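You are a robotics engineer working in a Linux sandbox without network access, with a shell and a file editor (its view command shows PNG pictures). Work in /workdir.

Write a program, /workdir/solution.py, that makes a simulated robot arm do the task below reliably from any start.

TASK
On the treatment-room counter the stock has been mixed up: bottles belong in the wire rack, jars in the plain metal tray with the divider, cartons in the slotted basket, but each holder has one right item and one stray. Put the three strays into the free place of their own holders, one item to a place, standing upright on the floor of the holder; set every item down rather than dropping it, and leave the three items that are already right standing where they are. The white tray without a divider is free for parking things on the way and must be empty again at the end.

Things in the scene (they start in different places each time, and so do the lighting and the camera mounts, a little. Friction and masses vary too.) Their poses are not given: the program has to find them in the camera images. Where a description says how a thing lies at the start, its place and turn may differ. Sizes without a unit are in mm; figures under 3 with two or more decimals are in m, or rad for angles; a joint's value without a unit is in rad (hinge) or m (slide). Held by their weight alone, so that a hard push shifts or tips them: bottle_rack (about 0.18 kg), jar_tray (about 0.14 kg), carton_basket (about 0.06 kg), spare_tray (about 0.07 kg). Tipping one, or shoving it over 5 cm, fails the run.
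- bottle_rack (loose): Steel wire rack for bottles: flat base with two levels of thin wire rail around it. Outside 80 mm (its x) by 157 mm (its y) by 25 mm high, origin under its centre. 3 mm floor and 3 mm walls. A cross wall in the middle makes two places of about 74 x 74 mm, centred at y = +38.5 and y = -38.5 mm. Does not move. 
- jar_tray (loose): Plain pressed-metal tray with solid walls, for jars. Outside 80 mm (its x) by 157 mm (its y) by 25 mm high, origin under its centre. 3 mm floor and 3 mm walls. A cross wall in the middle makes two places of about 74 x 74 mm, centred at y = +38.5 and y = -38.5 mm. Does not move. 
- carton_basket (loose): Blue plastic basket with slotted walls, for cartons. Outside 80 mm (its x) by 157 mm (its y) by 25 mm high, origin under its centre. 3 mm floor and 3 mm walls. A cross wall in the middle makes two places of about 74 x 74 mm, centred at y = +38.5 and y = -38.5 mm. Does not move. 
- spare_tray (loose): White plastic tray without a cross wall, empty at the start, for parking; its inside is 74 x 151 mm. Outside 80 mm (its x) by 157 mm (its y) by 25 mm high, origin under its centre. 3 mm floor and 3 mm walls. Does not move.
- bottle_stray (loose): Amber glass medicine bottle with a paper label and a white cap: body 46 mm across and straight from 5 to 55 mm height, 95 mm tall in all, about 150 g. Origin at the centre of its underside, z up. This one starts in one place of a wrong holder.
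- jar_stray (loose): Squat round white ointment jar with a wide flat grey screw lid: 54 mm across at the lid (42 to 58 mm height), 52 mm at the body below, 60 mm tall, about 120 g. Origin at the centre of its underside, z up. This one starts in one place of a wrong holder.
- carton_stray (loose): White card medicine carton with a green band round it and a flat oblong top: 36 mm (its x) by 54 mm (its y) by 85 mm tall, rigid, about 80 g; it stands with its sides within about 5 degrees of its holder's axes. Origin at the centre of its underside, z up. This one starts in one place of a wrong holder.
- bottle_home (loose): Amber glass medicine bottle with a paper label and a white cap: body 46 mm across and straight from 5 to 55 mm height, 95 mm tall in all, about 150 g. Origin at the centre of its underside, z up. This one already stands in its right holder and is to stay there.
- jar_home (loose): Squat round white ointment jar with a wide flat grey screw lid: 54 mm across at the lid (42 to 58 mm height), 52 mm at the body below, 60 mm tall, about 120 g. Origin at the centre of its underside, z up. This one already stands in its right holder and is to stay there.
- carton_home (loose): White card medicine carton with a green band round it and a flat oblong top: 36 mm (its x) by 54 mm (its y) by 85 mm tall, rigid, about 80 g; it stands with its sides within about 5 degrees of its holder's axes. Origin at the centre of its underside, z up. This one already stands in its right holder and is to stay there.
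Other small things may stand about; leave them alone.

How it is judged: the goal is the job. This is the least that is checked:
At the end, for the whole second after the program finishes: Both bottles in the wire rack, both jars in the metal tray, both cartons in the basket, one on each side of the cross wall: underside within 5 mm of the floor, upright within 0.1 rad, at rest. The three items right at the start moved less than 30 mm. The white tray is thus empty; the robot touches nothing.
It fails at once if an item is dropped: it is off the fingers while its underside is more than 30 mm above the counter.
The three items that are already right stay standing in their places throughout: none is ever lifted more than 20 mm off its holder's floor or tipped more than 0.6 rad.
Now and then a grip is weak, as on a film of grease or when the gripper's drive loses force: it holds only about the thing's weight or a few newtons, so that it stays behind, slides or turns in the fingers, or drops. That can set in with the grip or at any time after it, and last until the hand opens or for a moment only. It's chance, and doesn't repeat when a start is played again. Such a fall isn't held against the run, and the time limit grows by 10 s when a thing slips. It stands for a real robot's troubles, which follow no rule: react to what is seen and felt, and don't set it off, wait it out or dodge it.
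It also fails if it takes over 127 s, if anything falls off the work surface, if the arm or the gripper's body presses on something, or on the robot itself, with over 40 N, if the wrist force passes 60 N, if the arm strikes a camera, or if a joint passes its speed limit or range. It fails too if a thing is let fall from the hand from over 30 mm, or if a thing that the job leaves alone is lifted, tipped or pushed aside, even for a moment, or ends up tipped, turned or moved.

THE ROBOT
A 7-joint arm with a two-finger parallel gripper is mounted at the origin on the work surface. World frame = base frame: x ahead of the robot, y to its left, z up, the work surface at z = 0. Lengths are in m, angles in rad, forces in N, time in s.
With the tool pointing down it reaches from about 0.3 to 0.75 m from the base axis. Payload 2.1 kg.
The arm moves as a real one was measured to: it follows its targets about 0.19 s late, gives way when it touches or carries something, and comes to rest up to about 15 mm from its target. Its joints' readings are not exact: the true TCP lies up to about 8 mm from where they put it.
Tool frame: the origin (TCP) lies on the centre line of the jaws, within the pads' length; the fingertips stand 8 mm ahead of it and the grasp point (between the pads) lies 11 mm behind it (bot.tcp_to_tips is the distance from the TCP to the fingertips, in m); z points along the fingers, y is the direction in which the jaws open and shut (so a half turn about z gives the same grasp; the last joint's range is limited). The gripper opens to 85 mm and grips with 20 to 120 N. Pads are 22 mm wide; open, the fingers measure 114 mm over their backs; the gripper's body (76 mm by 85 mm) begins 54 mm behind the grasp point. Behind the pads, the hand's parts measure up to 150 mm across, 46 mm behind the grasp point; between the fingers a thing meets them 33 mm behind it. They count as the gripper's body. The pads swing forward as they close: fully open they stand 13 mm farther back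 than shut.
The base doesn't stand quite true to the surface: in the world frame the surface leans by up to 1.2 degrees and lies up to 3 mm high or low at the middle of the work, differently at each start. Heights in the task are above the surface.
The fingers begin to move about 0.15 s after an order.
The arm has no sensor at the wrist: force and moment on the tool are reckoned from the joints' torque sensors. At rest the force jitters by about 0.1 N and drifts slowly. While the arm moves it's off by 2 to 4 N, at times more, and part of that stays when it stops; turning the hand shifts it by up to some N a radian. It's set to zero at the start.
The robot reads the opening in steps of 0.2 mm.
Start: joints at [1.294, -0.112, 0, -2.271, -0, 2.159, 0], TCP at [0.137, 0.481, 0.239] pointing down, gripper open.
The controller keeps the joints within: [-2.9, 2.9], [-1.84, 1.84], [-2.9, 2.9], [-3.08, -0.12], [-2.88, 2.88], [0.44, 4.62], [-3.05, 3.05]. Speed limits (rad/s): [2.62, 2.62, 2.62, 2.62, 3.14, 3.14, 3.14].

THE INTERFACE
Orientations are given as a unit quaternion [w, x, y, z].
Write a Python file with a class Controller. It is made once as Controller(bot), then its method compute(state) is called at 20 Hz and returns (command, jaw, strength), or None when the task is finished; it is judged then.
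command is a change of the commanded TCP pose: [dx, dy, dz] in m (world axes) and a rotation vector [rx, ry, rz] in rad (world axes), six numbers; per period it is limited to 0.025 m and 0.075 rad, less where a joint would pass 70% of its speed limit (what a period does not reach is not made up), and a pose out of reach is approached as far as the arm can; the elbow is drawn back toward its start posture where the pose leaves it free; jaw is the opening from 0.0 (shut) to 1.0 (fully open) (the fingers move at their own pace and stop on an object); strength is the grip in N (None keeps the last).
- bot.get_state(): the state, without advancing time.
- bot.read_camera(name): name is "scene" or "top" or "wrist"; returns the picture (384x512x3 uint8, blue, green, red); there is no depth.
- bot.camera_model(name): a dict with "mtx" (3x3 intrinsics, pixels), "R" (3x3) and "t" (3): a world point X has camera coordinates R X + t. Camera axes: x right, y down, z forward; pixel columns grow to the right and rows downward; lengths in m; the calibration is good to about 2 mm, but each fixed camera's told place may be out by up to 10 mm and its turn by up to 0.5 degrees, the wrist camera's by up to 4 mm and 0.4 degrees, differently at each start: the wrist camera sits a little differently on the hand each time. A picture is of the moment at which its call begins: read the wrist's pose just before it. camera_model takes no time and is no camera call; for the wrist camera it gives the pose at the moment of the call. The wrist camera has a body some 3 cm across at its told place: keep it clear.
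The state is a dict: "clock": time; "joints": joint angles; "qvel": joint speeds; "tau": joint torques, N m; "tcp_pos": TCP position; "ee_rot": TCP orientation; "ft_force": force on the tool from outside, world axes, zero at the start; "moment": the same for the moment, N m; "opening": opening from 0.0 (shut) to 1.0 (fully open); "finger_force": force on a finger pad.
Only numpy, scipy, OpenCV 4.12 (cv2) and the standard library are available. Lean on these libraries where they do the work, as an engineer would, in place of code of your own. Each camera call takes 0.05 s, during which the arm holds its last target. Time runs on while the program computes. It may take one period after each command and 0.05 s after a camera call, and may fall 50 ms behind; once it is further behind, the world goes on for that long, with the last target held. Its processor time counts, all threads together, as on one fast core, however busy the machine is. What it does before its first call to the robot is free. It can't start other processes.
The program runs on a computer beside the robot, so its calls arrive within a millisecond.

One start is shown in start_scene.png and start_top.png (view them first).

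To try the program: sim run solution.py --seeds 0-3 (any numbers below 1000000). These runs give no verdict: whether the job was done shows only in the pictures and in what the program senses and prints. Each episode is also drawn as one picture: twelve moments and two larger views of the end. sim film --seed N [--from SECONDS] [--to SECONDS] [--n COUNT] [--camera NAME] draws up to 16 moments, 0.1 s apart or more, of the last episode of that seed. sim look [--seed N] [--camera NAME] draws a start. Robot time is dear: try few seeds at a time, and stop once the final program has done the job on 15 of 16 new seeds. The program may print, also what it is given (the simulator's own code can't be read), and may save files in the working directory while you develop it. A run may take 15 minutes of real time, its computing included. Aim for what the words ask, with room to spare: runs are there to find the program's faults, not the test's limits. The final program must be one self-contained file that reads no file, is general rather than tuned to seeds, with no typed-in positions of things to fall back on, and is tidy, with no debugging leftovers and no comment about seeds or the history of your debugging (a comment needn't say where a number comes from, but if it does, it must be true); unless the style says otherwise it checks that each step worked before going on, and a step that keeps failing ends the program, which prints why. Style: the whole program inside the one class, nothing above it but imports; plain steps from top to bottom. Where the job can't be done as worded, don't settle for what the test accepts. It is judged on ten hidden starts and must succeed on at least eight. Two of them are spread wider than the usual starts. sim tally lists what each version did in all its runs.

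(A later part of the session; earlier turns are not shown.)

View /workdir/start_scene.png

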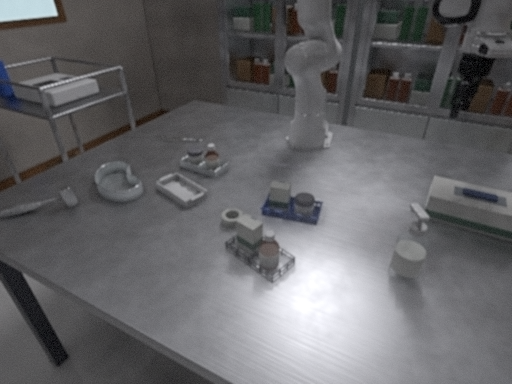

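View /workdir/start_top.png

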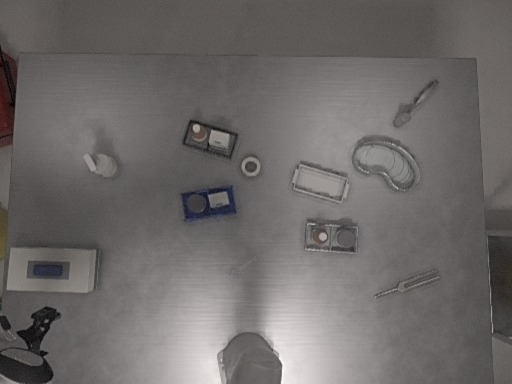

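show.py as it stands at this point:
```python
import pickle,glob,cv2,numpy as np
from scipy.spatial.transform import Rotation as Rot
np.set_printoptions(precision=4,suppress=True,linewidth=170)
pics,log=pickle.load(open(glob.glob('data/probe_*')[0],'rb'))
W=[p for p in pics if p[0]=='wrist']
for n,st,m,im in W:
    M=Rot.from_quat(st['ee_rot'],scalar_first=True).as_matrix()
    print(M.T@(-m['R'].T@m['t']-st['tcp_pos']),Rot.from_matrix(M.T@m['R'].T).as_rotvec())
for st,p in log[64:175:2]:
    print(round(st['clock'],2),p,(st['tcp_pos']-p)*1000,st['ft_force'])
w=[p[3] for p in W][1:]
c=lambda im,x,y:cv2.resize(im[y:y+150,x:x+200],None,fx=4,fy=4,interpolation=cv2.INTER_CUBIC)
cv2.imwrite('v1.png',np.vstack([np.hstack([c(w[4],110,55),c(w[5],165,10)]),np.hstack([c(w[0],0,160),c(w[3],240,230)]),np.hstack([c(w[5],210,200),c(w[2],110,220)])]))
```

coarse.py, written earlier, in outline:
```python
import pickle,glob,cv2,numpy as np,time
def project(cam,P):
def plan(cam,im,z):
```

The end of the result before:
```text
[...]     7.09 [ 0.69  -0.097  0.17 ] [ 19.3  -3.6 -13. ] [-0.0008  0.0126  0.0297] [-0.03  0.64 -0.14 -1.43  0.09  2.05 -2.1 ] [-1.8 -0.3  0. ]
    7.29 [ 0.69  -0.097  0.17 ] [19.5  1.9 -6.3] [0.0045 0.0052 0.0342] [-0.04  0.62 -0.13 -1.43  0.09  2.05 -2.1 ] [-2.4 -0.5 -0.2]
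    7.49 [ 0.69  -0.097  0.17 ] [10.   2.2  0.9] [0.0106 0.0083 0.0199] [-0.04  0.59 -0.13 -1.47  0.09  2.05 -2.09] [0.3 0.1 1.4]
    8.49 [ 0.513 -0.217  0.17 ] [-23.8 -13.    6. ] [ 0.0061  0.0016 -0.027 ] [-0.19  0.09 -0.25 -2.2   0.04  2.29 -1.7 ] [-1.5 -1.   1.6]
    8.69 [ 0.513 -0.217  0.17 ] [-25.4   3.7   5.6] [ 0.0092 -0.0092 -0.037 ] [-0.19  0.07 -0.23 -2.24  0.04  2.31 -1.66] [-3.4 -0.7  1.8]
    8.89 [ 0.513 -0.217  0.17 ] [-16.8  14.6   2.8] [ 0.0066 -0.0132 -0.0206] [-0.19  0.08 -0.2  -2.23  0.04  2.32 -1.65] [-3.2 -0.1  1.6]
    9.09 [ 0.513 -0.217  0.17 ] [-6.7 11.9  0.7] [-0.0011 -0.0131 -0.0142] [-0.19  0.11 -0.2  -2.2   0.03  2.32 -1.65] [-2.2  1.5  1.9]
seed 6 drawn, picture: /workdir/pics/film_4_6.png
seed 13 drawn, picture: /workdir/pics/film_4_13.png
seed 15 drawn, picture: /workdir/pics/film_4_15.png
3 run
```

```bash
cd /workdir; cat > show.py <<'E'
import pickle,glob,cv2,numpy as np
from scipy.spatial.transform import Rotation as Rot
np.set_printoptions(precision=3,suppress=True,linewidth=170)
pics,log=pickle.load(open(glob.glob('data/probe_*')[0],'rb'))
t=np.array([s['clock'] for s,p in log[1:]]); P=np.array([p for s,p in log[1:]]); A=np.array([s['tcp_pos'] for s,p in log[1:]])
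T=np.arange(t[0],t[-1],0.05); P=np.array([np.interp(T,t,P[:,k]) for k in range(3)]).T; A=np.array([np.interp(T,t,A[:,k]) for k in range(3)]).T
n=14;X=[];Y=[]
for i in range(n,len(T)):
    for k in range(3): X.append(P[i-np.arange(n),k]-P[i,k]); Y.append(A[i,k]-P[i,k])
X=np.array(X)[:,1:];Y=np.array(Y); w=np.linalg.solve(X.T@X+1e-5*np.eye(n-1),X.T@Y); print(w,1-w.sum(),np.std(X@w-Y),(w*np.arange(1,n)).sum())
W=[]
for f in sorted(glob.glob('data/p2_*')):
    pics,log,out=pickle.load(open(f,'rb'))
    W.append(np.hstack([p[3][:, 56:456] for p in pics if p[0]=='wrist'][1:]))
cv2.imwrite('v1.png',np.vstack(W))
for s,p in log[62:100]: print(round(s['clock'],2),p,s['tcp_pos'],s['qvel'])
E
python3 show.py
```

View /workdir/v1.png

```text
[-0.088  0.118  0.221  0.246  0.197  0.142  0.1    0.061  0.027  0.003 -0.028 -0.092  0.011] 0.08306775434446567 0.004366879768020103 3.819988521518769
4.12 [0.588 0.176 0.171] [0.582 0.183 0.171] [-0.149  0.183  0.     0.251  0.051 -0.107  0.356]
4.17 [0.59  0.175 0.17 ] [0.585 0.18  0.17 ] [-0.133  0.166  0.001  0.228  0.039 -0.099  0.314]
4.22 [0.591 0.174 0.17 ] [0.589 0.177 0.17 ] [-0.118  0.146 -0.     0.204  0.029 -0.091  0.269]
4.27 [0.592 0.173 0.17 ] [0.591 0.175 0.17 ] [-0.1    0.125  0.     0.176  0.018 -0.077  0.223]
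4.32 [0.593 0.173 0.17 ] [0.594 0.173 0.17 ] [-0.087  0.104  0.008  0.145  0.008 -0.065  0.176]
4.37 [0.593 0.173 0.17 ] [0.596 0.171 0.169] [-0.089  0.079  0.035  0.111  0.    -0.051  0.128]
4.42 [0.593 0.173 0.17 ] [0.597 0.171 0.169] [-0.09   0.053  0.065  0.079 -0.    -0.036  0.081]
4.47 [0.593 0.173 0.17 ] [0.597 0.17  0.169] [-0.09   0.028  0.086  0.044  0.    -0.024  0.048]
4.52 [0.593 0.173 0.17 ] [0.598 0.171 0.169] [-0.083  0.008  0.102  0.02   0.    -0.012  0.027]
4.57 [0.593 0.173 0.17 ] [0.597 0.172 0.169] [-0.079  0.002  0.106  0.008 -0.    -0.004  0.011]
4.62 [0.593 0.173 0.17 ] [0.597 0.173 0.169] [-0.075  0.001  0.107  0.002 -0.    -0.    -0.001]
4.67 [0.593 0.173 0.17 ] [0.597 0.174 0.169] [-0.074  0.001  0.107  0.001  0.001  0.001  0.   ]
4.72 [0.593 0.173 0.17 ] [0.596 0.175 0.168] [-0.072  0.     0.103  0.001 -0.    -0.001 -0.001]
4.77 [0.593 0.173 0.17 ] [0.596 0.176 0.168] [-0.072  0.     0.099  0.001  0.001  0.002 -0.   ]
4.82 [0.593 0.173 0.17 ] [0.596 0.176 0.168] [-0.073  0.     0.095 -0.    -0.     0.     0.   ]
4.87 [0.593 0.173 0.17 ] [0.595 0.177 0.168] [-0.075 -0.     0.09   0.001 -0.     0.     0.001]
4.92 [0.593 0.173 0.17 ] [0.595 0.178 0.167] [-0.074 -0.001  0.085  0.    -0.    -0.     0.   ]
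4.97 [0.593 0.173 0.17 ] [0.595 0.178 0.167] [-0.074  0.001  0.079  0.    -0.    -0.     0.   ]
5.02 [0.593 0.173 0.17 ] [0.595 0.178 0.167] [-0.075  0.     0.076  0.    -0.017  0.001 -0.   ]
5.07 [0.593 0.173 0.17 ] [0.595 0.178 0.167] [-0.075  0.     0.073  0.    -0.039  0.001  0.   ]
5.12 [0.593 0.173 0.17 ] [0.595 0.177 0.167] [-0.073  0.001  0.069  0.001 -0.052 -0.    -0.001]
5.22 [0.59  0.173 0.17 ] [0.595 0.176 0.167] [-0.065 -0.004  0.061 -0.001 -0.055 -0.     0.001]
5.27 [0.583 0.173 0.17 ] [0.595 0.176 0.167] [-0.054 -0.009  0.051 -0.001 -0.054  0.    -0.001]
5.32 [0.571 0.173 0.17 ] [0.595 0.176 0.167] [-0.048 -0.029  0.06  -0.024 -0.08  -0.001 -0.001]
5.37 [0.557 0.173 0.17 ] [0.594 0.175 0.167] [-0.037 -0.1    0.076 -0.131 -0.114  0.001 -0.062]
5.42 [0.541 0.173 0.17 ] [0.591 0.175 0.167] [-0.02  -0.213  0.096 -0.298 -0.14  -0.001 -0.145]
5.47 [0.525 0.174 0.17 ] [0.584 0.175 0.167] [-0.001 -0.348  0.117 -0.488 -0.163  0.002 -0.217]
5.52 [0.508 0.174 0.17 ] [0.574 0.175 0.166] [ 0.    -0.496  0.161 -0.688 -0.182  0.087 -0.273]
5.57 [0.492 0.174 0.17 ] [0.563 0.175 0.166] [-0.001 -0.636  0.195 -0.87  -0.191  0.171 -0.31 ]
5.62 [0.478 0.174 0.17 ] [0.549 0.176 0.167] [-0.001 -0.762  0.221 -1.015 -0.191  0.222 -0.335]
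5.67 [0.467 0.174 0.17 ] [0.533 0.177 0.168] [ 0.001 -0.863  0.235 -1.112 -0.184  0.249 -0.337]
5.72 [0.459 0.174 0.17 ] [0.516 0.177 0.169] [ 0.016 -0.928  0.224 -1.159 -0.167  0.255 -0.321]
5.77 [0.457 0.174 0.17 ] [0.499 0.178 0.171] [ 0.038 -0.954  0.202 -1.146 -0.145  0.248 -0.28 ]
5.82 [0.457 0.174 0.17 ] [0.483 0.178 0.173] [ 0.045 -0.926  0.171 -1.077 -0.121  0.236 -0.22 ]
5.87 [0.457 0.174 0.17 ] [0.468 0.178 0.175] [ 0.039 -0.843  0.137 -0.95  -0.098  0.224 -0.154]
5.92 [0.457 0.174 0.17 ] [0.455 0.177 0.176] [ 0.018 -0.721  0.104 -0.797 -0.078  0.212 -0.112]
5.97 [0.457 0.174 0.17 ] [0.446 0.176 0.178] [-0.001 -0.58   0.066 -0.64  -0.061  0.201 -0.097]
6.02 [0.457 0.174 0.17 ] [0.439 0.174 0.179] [-0.001 -0.435  0.024 -0.491 -0.046  0.191 -0.088]
```

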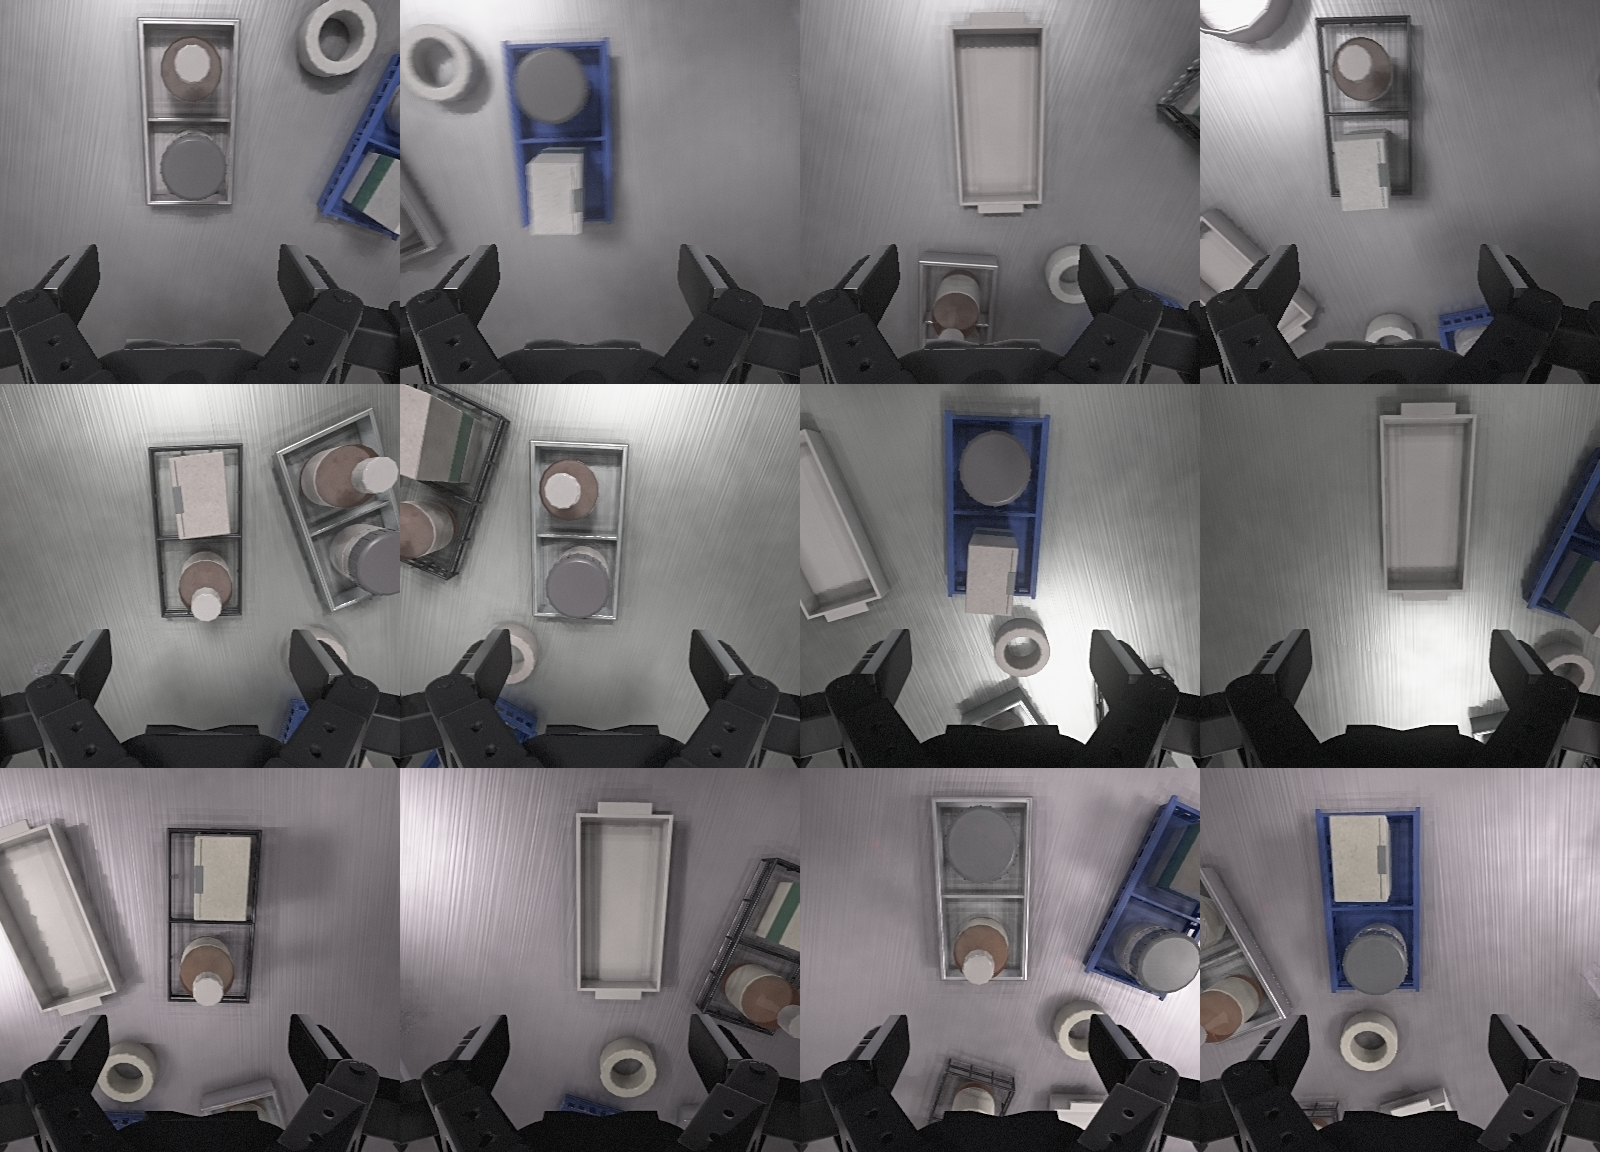

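```bash
cd /workdir; cat > fine.py <<'E'
import pickle,glob,cv2,numpy as np,time,itertools
from scipy.spatial.transform import Rotation as Rot
from coarse import project
np.set_printoptions(precision=1,suppress=True,linewidth=170)
def tensor(im,sig):
    L=cv2.GaussianBlur(np.log(im.astype(np.float32)+15),(0,0),sig)
    gx=cv2.Sobel(L,cv2.CV_32F,1,0,scale=1/8); gy=cv2.Sobel(L,cv2.CV_32F,0,1,scale=1/8)
    k=np.full((1,3),1/3)
    return np.dstack([cv2.transform(a,k) for a in (gx*gx,gx*gy,gy*gy)])
def line(a,b,z,step=0.004):
    a,b=np.array([*a,z]),np.array([*b,z]); n=int(np.linalg.norm(b-a)/step)
    P=a+(b-a)*((np.arange(n)+.5)/n)[:,None]; return np.stack([P,P+(b-a)*1e-2],1)
def rect(x,y,z,step=0.004):
    c=[(x,y),(-x,y),(-x,-y),(x,-y)]; return np.vstack([line(c[i-1],c[i],z,step) for i in range(4)])
def circ(r,z,n=48):
    a=np.arange(n)[:,None]*2*np.pi/n+[0,0.02]; return np.dstack([r*np.cos(a),r*np.sin(a),np.full_like(a,z)])
def place(P,poses):
    c,s=np.cos(poses[:,3:]),np.sin(poses[:,3:])
    return np.dstack([poses[:,:1]+c*P[:,0]-s*P[:,1],poses[:,1:2]+s*P[:,0]+c*P[:,1],poses[:,2:3]+P[:,2]])
def score(cam,J,M,poses,g0):
    mid=poses.mean(0)[None]; t=project(cam,place(M[:,1],mid))[0]-project(cam,place(M[:,0],mid))[0]; t/=np.linalg.norm(t,axis=1)[:,None]
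    j=cv2.remap(J,project(cam,place(M[:,0],poses)),None,cv2.INTER_LINEAR)
    tr=j[...,0]+j[...,2]; al=np.abs(j[...,0]*t[:,0]**2+2*j[...,1]*t[:,0]*t[:,1]+j[...,2]*t[:,1]**2)
    return ((np.sqrt(np.abs(tr-al))-np.sqrt(al))/(np.sqrt(tr)+g0)).mean(1)
def grid(c,axes): return c+np.stack(np.meshgrid(*axes,indexing='ij'),-1).reshape(-1,4)
def fit(cam,Js,M,pose,reach,turn,dz):
    xy=np.arange(-reach,reach+1e-6,0.0015)
    G=grid(pose,[xy,xy,[0],np.arange(-turn,turn+1e-6,0.03)])
    pose=G[score(cam,Js[1],M[::2],G,0.02).argmax()]
    step=np.array([.001,.001,dz,0.012*(turn>0)])
    for k in range(7):
        G=grid(pose,[np.unique(s*np.arange(-1,2)) if i!=2 else np.unique(s*np.arange(-3,4)) for i,s in enumerate(step)]); sc=score(cam,Js[0],M,G,0.04); pose=G[sc.argmax()]; step*=0.72
    return pose,sc.max()
RIM=np.vstack([rect(.04,.0785,.025),rect(.037,.0755,.025)])
MOD={'jar':circ(.027,.061),'bottle':np.vstack([circ(.011,.098,32),circ(.023,.057,32)]),'carton':rect(.018,.027,.088,.003)}
if __name__=='__main__':
  W=[]
  for f in sorted(glob.glob('data/p2_*')):
    pics,log,out=pickle.load(open(f,'rb')); row=[]
    for (x,y,a,sc),(n,st,cam,im) in zip(sorted(out[:4],key=lambda o:-o[1]),[p for p in pics if p[0]=='wrist'][1:]):
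        t=time.process_time()
        Js=[tensor(im,0.5),tensor(im,1.2)]
        h,s=fit(cam,Js,RIM,np.array([x,y,0,a]),0.024,0.06,0.003)
        print('holder',(h-[x,y,0,a])*1000,round(s,2),round(time.process_time()-t,2))
        big=cv2.resize(im,None,fx=3,fy=3,interpolation=cv2.INTER_CUBIC)
        def draw(M,p,col):
            for q in project(cam,place(M[:,0],p[None]))[0]: cv2.circle(big,tuple(int(round(v)) for v in q*3+1),1,col,-1)
        draw(RIM,h,(0,255,0))
        for sd in (1,-1):
            c=np.r_[place(np.array([[0,sd*.0385,0]]),h[None])[0,0],h[3]]
            r={k:fit(cam,Js,M,c,0.018,0.09*(k=='carton'),0) for k,M in MOD.items()}
            k=max(r,key=lambda k:r[k][1]); p,s2=fit(cam,Js,MOD[k],r[k][0],0,0.0,0.003)
            print('    ',{k:round(float(v[1]),2) for k,v in r.items()},k,(r[k][0]-c)*1000,'free z',round((p[2]-h[2])*1000,1),round(s2,2)); draw(MOD[k],r[k][0],(0,0,255))
        u=int(project(cam,h[:3])[0]*3); row.append(big[:740,u-200:u+200])
    W.append(np.hstack(row))
  cv2.imwrite('v1.png',np.vstack(W))
E
OMP_NUM_THREADS=1 python3 fine.py
```

View /workdir/v1.png

```text
holder [14.6 -9.1  7.2  7.4] 0.73 0.1
     {'jar': 0.48, 'bottle': 0.23, 'carton': 0.43} jar [-3.2 -3.4  0.   0. ] free z -9.4 0.52
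     {'jar': 0.35, 'bottle': 0.56, 'carton': 0.42} bottle [-2.7 -0.6  0.   0. ] free z -5.6 0.59
holder [17.1 -4.5 12.3  9.4] 0.41 0.07
     {'jar': 0.27, 'bottle': 0.21, 'carton': 0.5} carton [ -5.4  -6.4   0.  -45.1] free z -6.7 0.55
     {'jar': 0.39, 'bottle': 0.21, 'carton': 0.32} jar [ 0.3 -7.   0.   0. ] free z -8.2 0.42
holder [13.1 -9.9  1.7 39.4] 0.61 0.06
     {'jar': 0.21, 'bottle': 0.1, 'carton': 0.28} carton [ 12.7 -15.8   0.   24.3] free z 2.4 0.28
     {'jar': 0.19, 'bottle': 0.13, 'carton': 0.3} carton [ 2.2 14.4  0.  15. ] free z 8.4 0.33
holder [ 13.9 -16.3  -5.5   3.4] 0.51 0.06
     {'jar': 0.26, 'bottle': 0.22, 'carton': 0.59} carton [ 1.5  4.2  0.  54.7] free z 2.2 0.6
     {'jar': 0.41, 'bottle': 0.63, 'carton': 0.49} bottle [1.  2.5 0.  0. ] free z 2.5 0.64
holder [  0.5 -12.    6.7  20.6] 0.66 0.06
     {'jar': 0.27, 'bottle': 0.17, 'carton': 0.63} carton [ 2.7 -0.5  0.  83.2] free z -3.3 0.67
     {'jar': 0.47, 'bottle': 0.51, 'carton': 0.37} bottle [4.9 0.3 0.  0. ] free z -0.4 0.51
holder [ -1.  -12.6   6.2 -11.1] 0.66 0.06
     {'jar': 0.37, 'bottle': 0.59, 'carton': 0.45} bottle [-5.4  1.4  0.   0. ] free z -4.4 0.6
     {'jar': 0.47, 'bottle': 0.19, 'carton': 0.32} jar [5.  6.1 0.  0. ] free z 2.2 0.48
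holder [  0.2  -9.3  10.5 -12.7] 0.44 0.06
     {'jar': 0.2, 'bottle': 0.24, 'carton': 0.45} carton [  2.3   3.4   0.  -55.8] free z -11.2 0.67
     {'jar': 0.48, 'bottle': 0.18, 'carton': 0.43} jar [0.9 2.1 0.  0. ] free z -9.6 0.61
holder [ -3.  -15.6   2.8  24.4] 0.62 0.07
     {'jar': 0.2, 'bottle': 0.16, 'carton': 0.34} carton [ -4.9 -12.2   0.    1.8] free z 4.5 0.34
     {'jar': 0.18, 'bottle': 0.14, 'carton': 0.3} carton [ 1.5 12.4  0.  -7.9] free z 9.3 0.34
holder [ 14.4  -8.7   7.2 -40.7] 0.64 0.05
     {'jar': 0.27, 'bottle': 0.21, 'carton': 0.79} carton [ 1.9  0.2  0.  11. ] free z -1.7 0.8
     {'jar': 0.43, 'bottle': 0.45, 'carton': 0.35} bottle [-4.1  1.2  0.   0. ] free z -0.6 0.45
holder [ 13.2  -1.1   4.1 -14.4] 0.6 0.05
     {'jar': 0.27, 'bottle': 0.17, 'carton': 0.39} carton [-4.5 -3.4  0.   5.8] free z 8.2 0.47
     {'jar': 0.26, 'bottle': 0.14, 'carton': 0.37} carton [-9.1 19.5  0.  16.1] free z 9.6 0.44
holder [17.8 -4.8  7.8 18. ] 0.66 0.05
     {'jar': 0.35, 'bottle': 0.43, 'carton': 0.34} bottle [-1.   4.3  0.   0. ] free z -1.4 0.43
     {'jar': 0.35, 'bottle': 0.16, 'carton': 0.48} carton [-14.    1.4   0.  -15.1] free z -2.0 0.49
holder [ 8.9  2.1 15.1  2.8] 0.51 0.05
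     {'jar': 0.54, 'bottle': 0.2, 'carton': 0.33} jar [-4.2 -0.3  0.   0. ] free z -3.1 0.55
     {'jar': 0.29, 'bottle': 0.24, 'carton': 0.75} carton [ 0.4 -2.3  0.   2. ] free z -4.0 0.76
```

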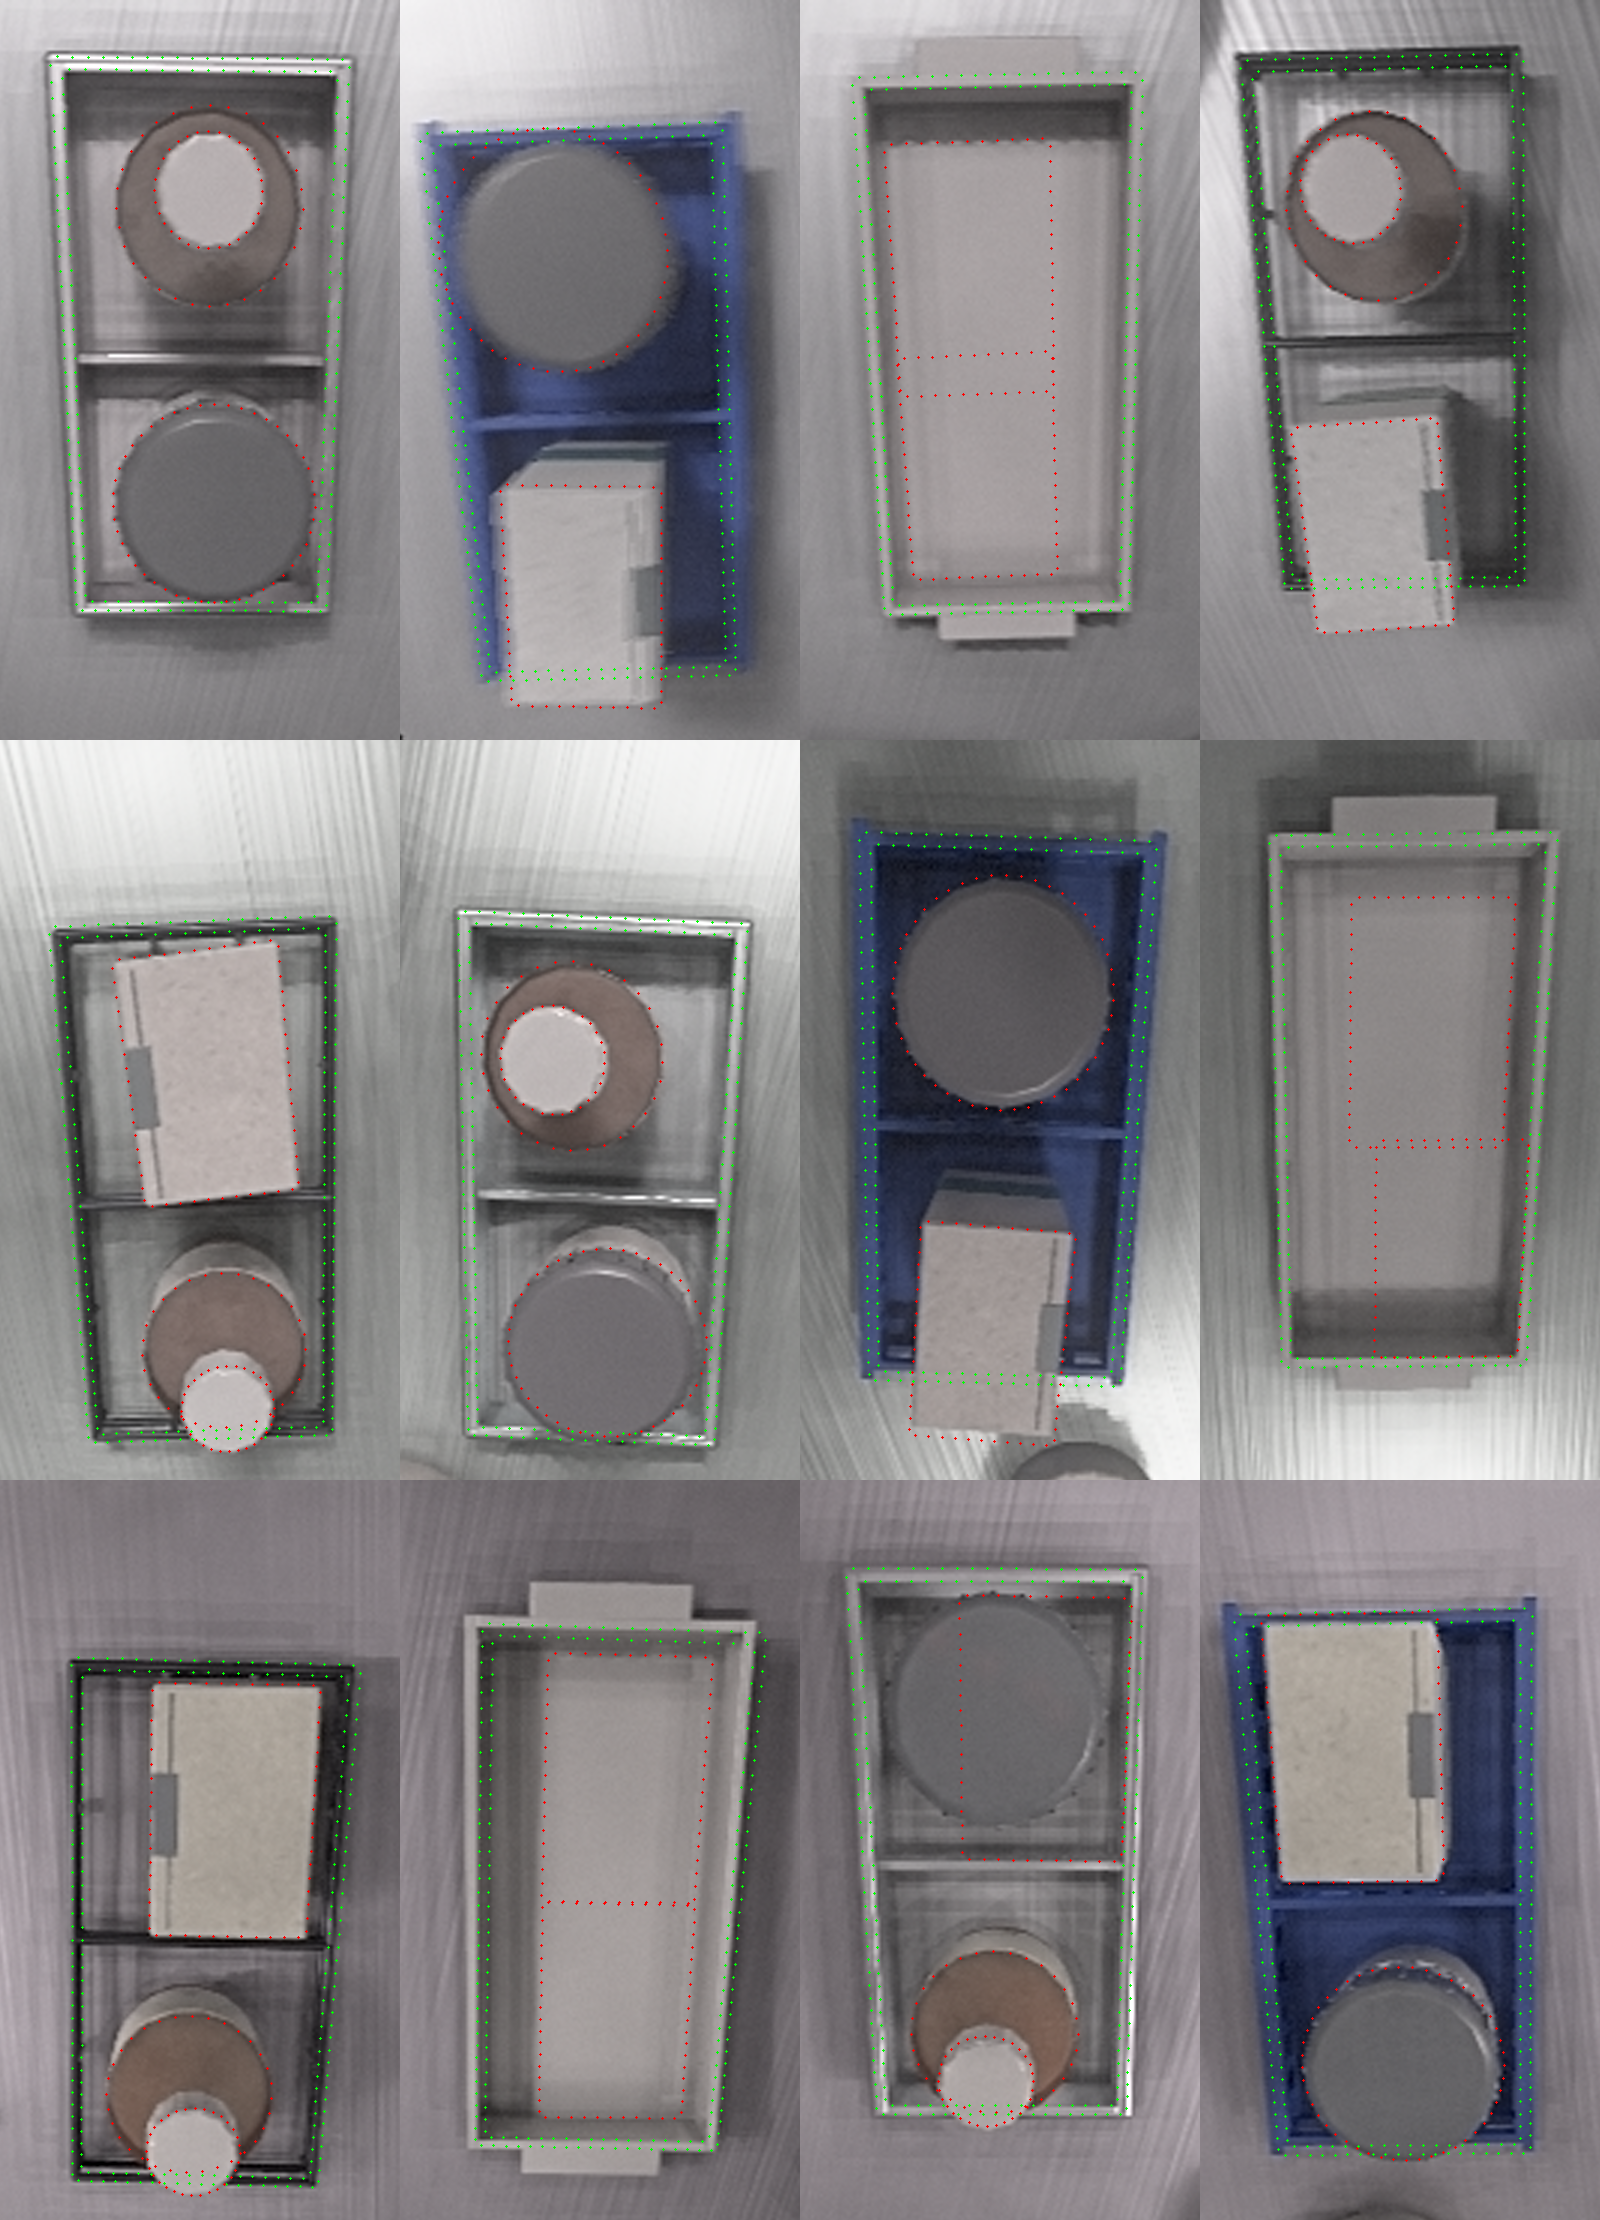

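```bash
cd /workdir; cat > fing.py <<'E'
from fine import *
ims=[]
for f in sorted(glob.glob('data/p*.pkl')):
    d=pickle.load(open(f,'rb')); W=[p for p in d[0] if p[0]=='wrist']
    for i,(n,st,cam,im) in enumerate(W[:5]):
        M=Rot.from_quat(st['ee_rot'],scalar_first=True).as_matrix()
        tc=dict(mtx=cam['mtx'],R=cam['R']@M,t=cam['R']@st['tcp_pos']+cam['t'])
        def l3(a,b,n):
            a,b=np.array(a),np.array(b);P=a+(b-a)*((np.arange(n)+.5)/n)[:,None]; return np.stack([P,P+(b-a)*1e-2],1)
        F=np.vstack([np.vstack([l3([-.009,s*.0425,-.005],[.009,s*.0425,-.005],12),l3([.011,s*.0425,-.008],[.011,s*.0425,-.035],12),l3([-.011,s*.0435,-.005],[-.011,s*.048,-.005],6)]) for s in (1,-1)])
        Js=[tensor(im,0.5),tensor(im,1.2)]
        a=np.arange(-.006,.0061,.0005); G=grid(np.zeros(4),[a,a,a,[0]]); sc=score(tc,Js[0],F,G,0.1); p=G[sc.argmax()]
        print(f[-8:],p*1000,round(sc.max(),2),-tc['R'].T@tc['t']*1000,st['opening'])
        if i==0:
            big=cv2.resize(im,None,fx=5,fy=5,interpolation=cv2.INTER_CUBIC)
            for pp,col in ((p,(0,255,0)),(p*0,(0,0,255))):
                for q in project(tc,place(F[:,0],pp[None]))[0]: cv2.circle(big,tuple(int(round(v)) for v in q*5+2),1,col,-1)
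            ims.append(cv2.convertScaleAbs(big[1170:1600,550:2050],alpha=1.6))
cv2.imwrite('v1.png',np.vstack(ims))
E
python3 fing.py
```

View /workdir/v1.png

```text
7433.pkl [ 0.   4.5 -4.   0. ] 0.5 [ -72.1    0.7 -134.1] 0.9995316159250586
7433.pkl [ 0.   4.5 -3.   0. ] 0.52 [ -72.1    0.7 -134.1] 0.9995316159250586
7433.pkl [ 0.   4.5 -2.5  0. ] 0.49 [ -72.1    0.7 -134.1] 0.9995316159250586
7433.pkl [ 0.   4.5 -4.   0. ] 0.52 [ -72.1    0.7 -134.1] 0.9995316159250586
7433.pkl [ 0.   4.5 -4.   0. ] 0.49 [ -72.     0.7 -134.1] 0.9995316159250586
9640.pkl [ 2.  -1.  -3.5  0. ] 0.62 [ -72.     0.7 -134.1] 0.9995316159250586
9640.pkl [ 2.  -1.  -3.5  0. ] 0.57 [ -72.     0.7 -134.1] 0.9995316159250586
9640.pkl [ 1. -1. -3.  0.] 0.58 [ -72.     0.7 -134.1] 0.9995316159250586
9640.pkl [ 1.5 -1.  -4.   0. ] 0.53 [ -72.     0.7 -134.1] 0.9995316159250586
9640.pkl [ 2.  -1.  -3.5  0. ] 0.59 [ -72.     0.7 -134.1] 0.9995316159250586
3655.pkl [ 1.  0. -4.  0.] 0.55 [ -72.1    0.7 -134.1] 0.9995316159250586
3655.pkl [ 1.   0.  -3.5  0. ] 0.6 [ -72.1    0.7 -134.1] 0.9995316159250586
3655.pkl [ 1.   0.  -3.5  0. ] 0.57 [ -72.1    0.7 -134.1] 0.9995316159250586
3655.pkl [ 1.  0. -4.  0.] 0.63 [ -72.1    0.7 -134.1] 0.9995316159250586
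3655.pkl [ 2.  -0.5 -4.5  0. ] 0.59 [ -72.1    0.7 -134.1] 0.9995316159250586
8582.pkl [ 3.5 -0.5 -3.   0. ] 0.57 [ -72.1    0.7 -134.1] 0.9995316159250586
8582.pkl [ 3.  -0.5 -2.5  0. ] 0.54 [ -72.1    0.7 -134.1] 0.9995316159250586
8582.pkl [ 3.  -0.5 -2.5  0. ] 0.54 [ -72.1    0.7 -134.1] 0.9995316159250586
8582.pkl [ 3.  -0.5 -2.5  0. ] 0.51 [ -72.1    0.7 -134.1] 0.9995316159250586
8582.pkl [ 3.  -0.5 -2.5  0. ] 0.53 [ -72.1    0.7 -134.1] 0.9995316159250586
```

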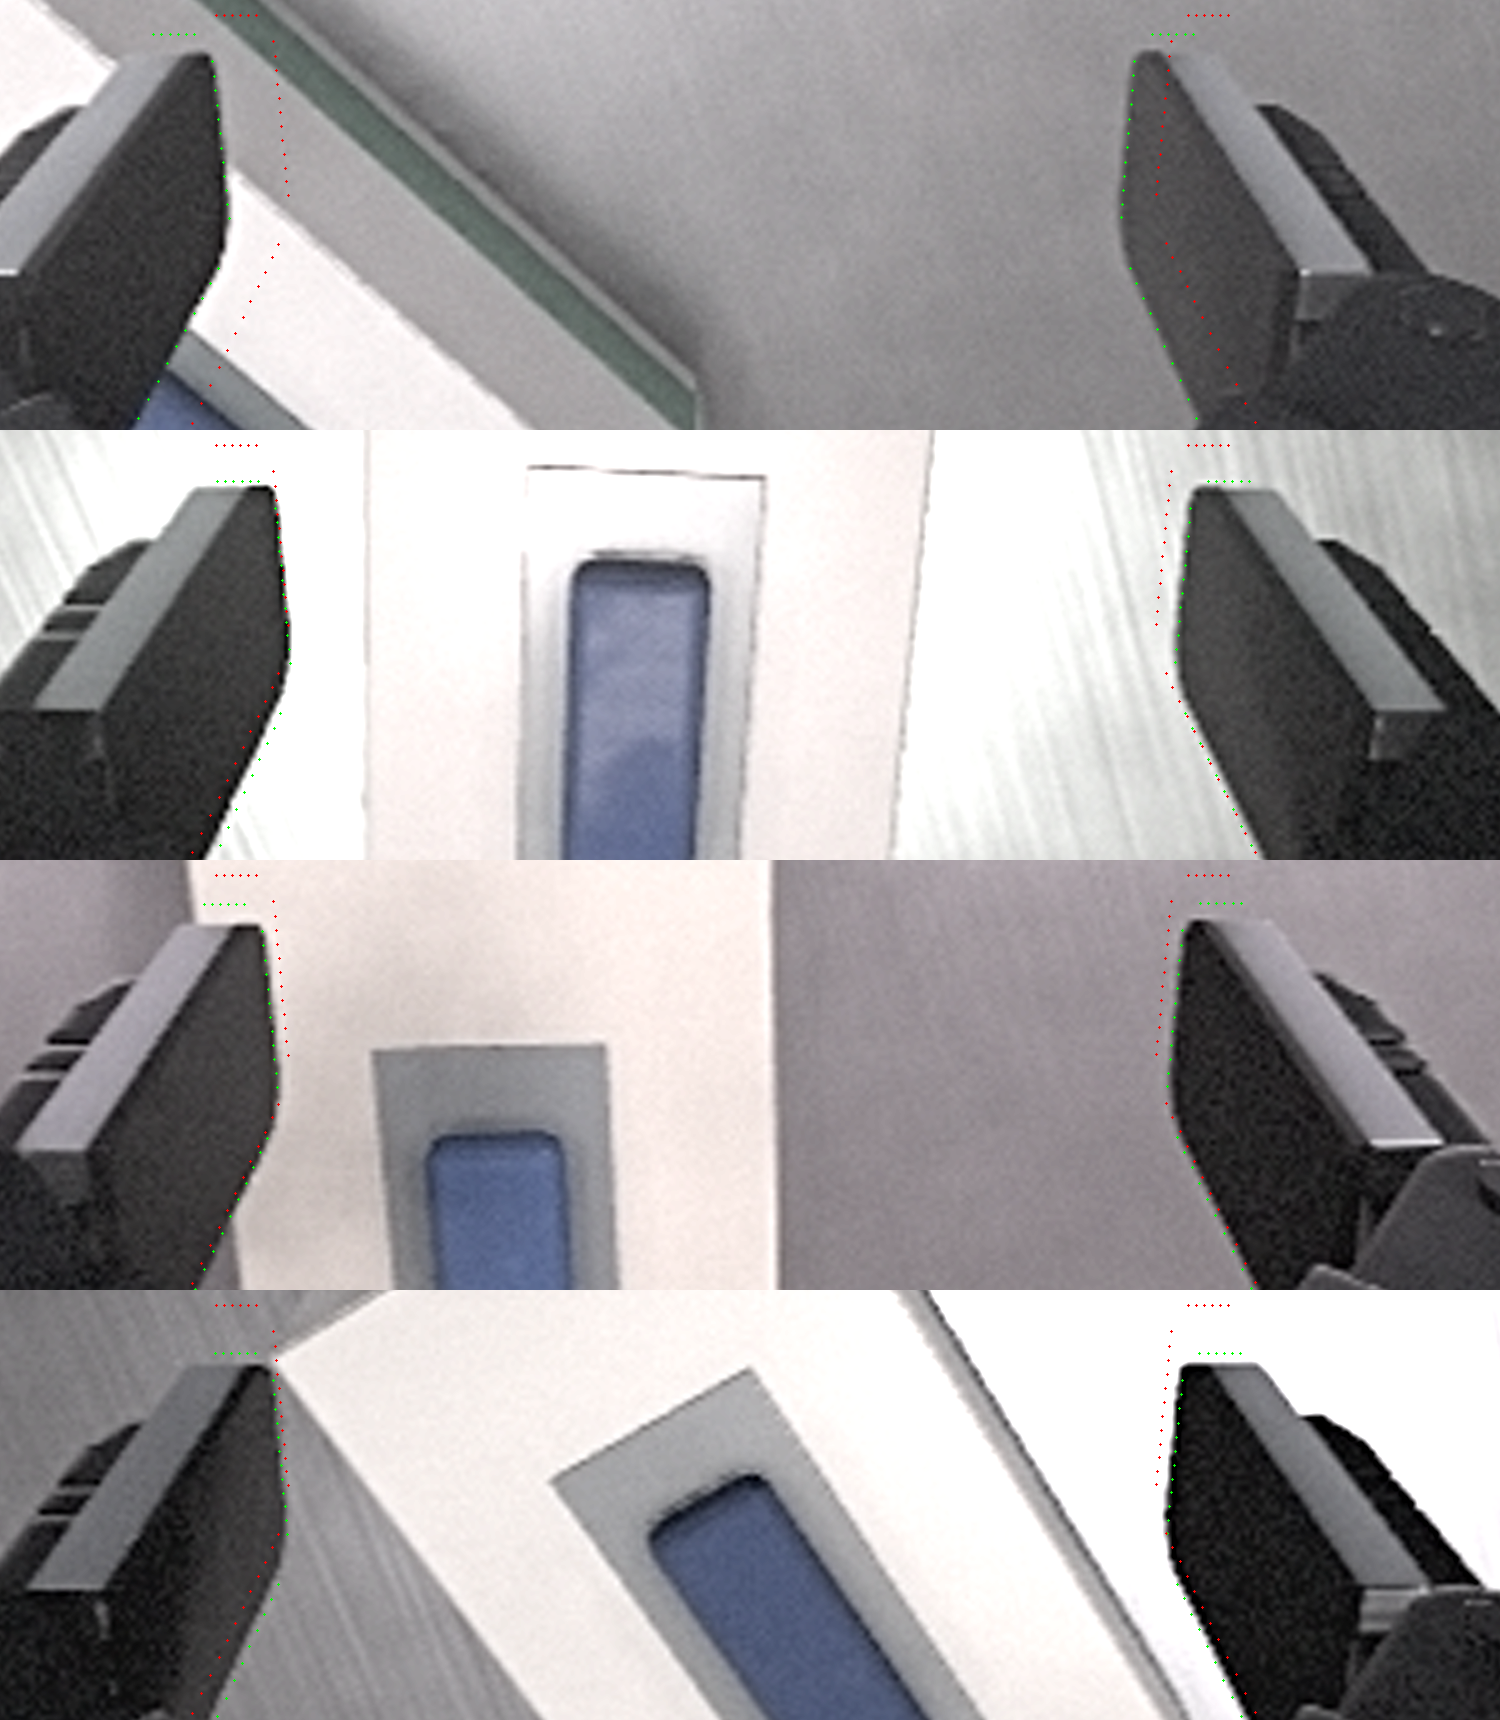

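```bash
cd /workdir; for s in $(seq 0 19); do f=$(sim look --seed $s --camera wrist | awk '{print $2}'); cp $f looks/wrist_$s.png; done; cat > fing.py <<'E'
from fine import *
for f in sorted(glob.glob('data/p*.pkl')):
    d=pickle.load(open(f,'rb')); n,st,cam,im=[p for p in d[0] if p[0]=='wrist'][0]; print(cam['mtx'].ravel())
M=Rot.from_quat(st['ee_rot'],scalar_first=True).as_matrix()
tc=dict(mtx=np.array([[300,0,255.5],[0,300,191.5],[0,0,1]]),R=cam['R']@M,t=cam['R']@st['tcp_pos']+cam['t'])
def l3(a,b,n):
    a,b=np.array(a),np.array(b);P=a+(b-a)*((np.arange(n)+.5)/n)[:,None]; return np.stack([P,P+(b-a)*1e-2],1)
for g,x0,x1,z in((.0433,-.0095,.0105,-.0065),(.0433,-.009,.011,-.0065),(.0433,-.009,.010,-.0065)):
  F=np.vstack([np.vstack([l3([-.007,s*g,z],[.008,s*g,z],12),l3([x1,s*g,z-.004],[x1,s*g,z-.03],12),l3([x0,s*(g+.001),z],[x0,s*(g+.006),z],10)]) for s in (1,-1)])
  R=[]
  for s in range(20):
    im=cv2.imread(f'looks/wrist_{s}.png')
    a=np.arange(-.006,.0061,.0005); G=grid(np.zeros(4),[a,a,a,[0]]); sc=score(tc,tensor(im,0.7),F,G,0.1); p=G[sc.argmax()]; R.append([*p[:3]*1000,sc.max()*100])
  R=np.array(R); print(R.T,R.mean(0),R.std(0))
E
python3 fing.py
```

```text
[299.9   0.  252.9   0.  299.9 191.5   0.    0.    1. ]
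[299.9   0.  252.9   0.  299.9 191.5   0.    0.    1. ]
[299.9   0.  252.9   0.  299.9 191.5   0.    0.    1. ]
[299.9   0.  252.9   0.  299.9 191.5   0.    0.    1. ]
[[ 4.5  4.   5.5  2.   1.5 -0.5  3.   2.5  3.5  2.5  5.   6.   1.5  3.   4.5  2.   5.   0.   5.   3.5]
 [ 1.   5.   2.   2.   2.   1.5  1.   3.   3.5  0.5  5.   1.   2.5  0.   1.5  6.   3.   3.   1.5  4.5]
 [ 2.   2.5  3.5  1.5  6.   5.   1.   2.5  2.5  2.5  5.5  5.   2.   2.   3.   1.   1.5  1.   0.5  3. ]
 [70.5 63.4 67.6 64.5 52.7 67.  63.5 66.7 67.3 56.3 69.5 50.2 63.9 71.  58.4 52.6 64.4 74.1 61.6 61.4]] [ 3.2  2.5  2.7 63.3] [1.7 1.6 1.6 6.3]
[[ 4.5  3.5  5.   1.5  1.  -1.   2.5  2.   3.   2.   4.5  5.5  0.5  2.5  4.   1.5  4.5 -0.5  4.5  3. ]
 [ 1.   5.   2.   2.   2.   1.5  1.   3.   3.5  0.5  5.   1.   2.5  0.   1.5  6.   3.   3.   1.5  4.5]
 [ 2.5  2.5  3.5  1.5  6.   5.   1.   2.5  2.5  2.   5.5  4.5  1.   2.   3.   1.   1.5  1.   0.5  3. ]
 [70.6 63.8 67.5 64.5 53.  66.7 63.6 66.6 67.5 56.8 69.9 50.4 64.  71.1 58.3 52.5 64.5 74.4 61.7 61.5]] [ 2.7  2.5  2.6 63.4] [1.8 1.6 1.6 6.3]
[[ 4.5  4.   5.5  2.   1.5 -0.5  2.5  2.5  3.5  2.5  5.   6.   1.5  2.5  4.5  2.   4.5  0.   5.   3.5]
 [ 1.   5.   1.5  2.   2.   1.5  1.   3.   3.5  0.5  5.   1.   2.5  0.   1.5  6.   3.   3.   1.5  4.5]
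 [ 2.5  3.   4.5  2.   6.   5.5  1.   3.   3.   3.   6.   5.5  2.   2.   3.5  2.   1.5  1.   1.5  4. ]
 [69.8 61.3 67.  64.9 49.1 66.  61.  64.9 65.5 56.4 66.8 50.  61.7 69.8 56.6 50.4 62.9 73.7 59.  59.9]] [ 3.1  2.5  3.1 61.8] [1.7 1.6 1.6 6.6]
```

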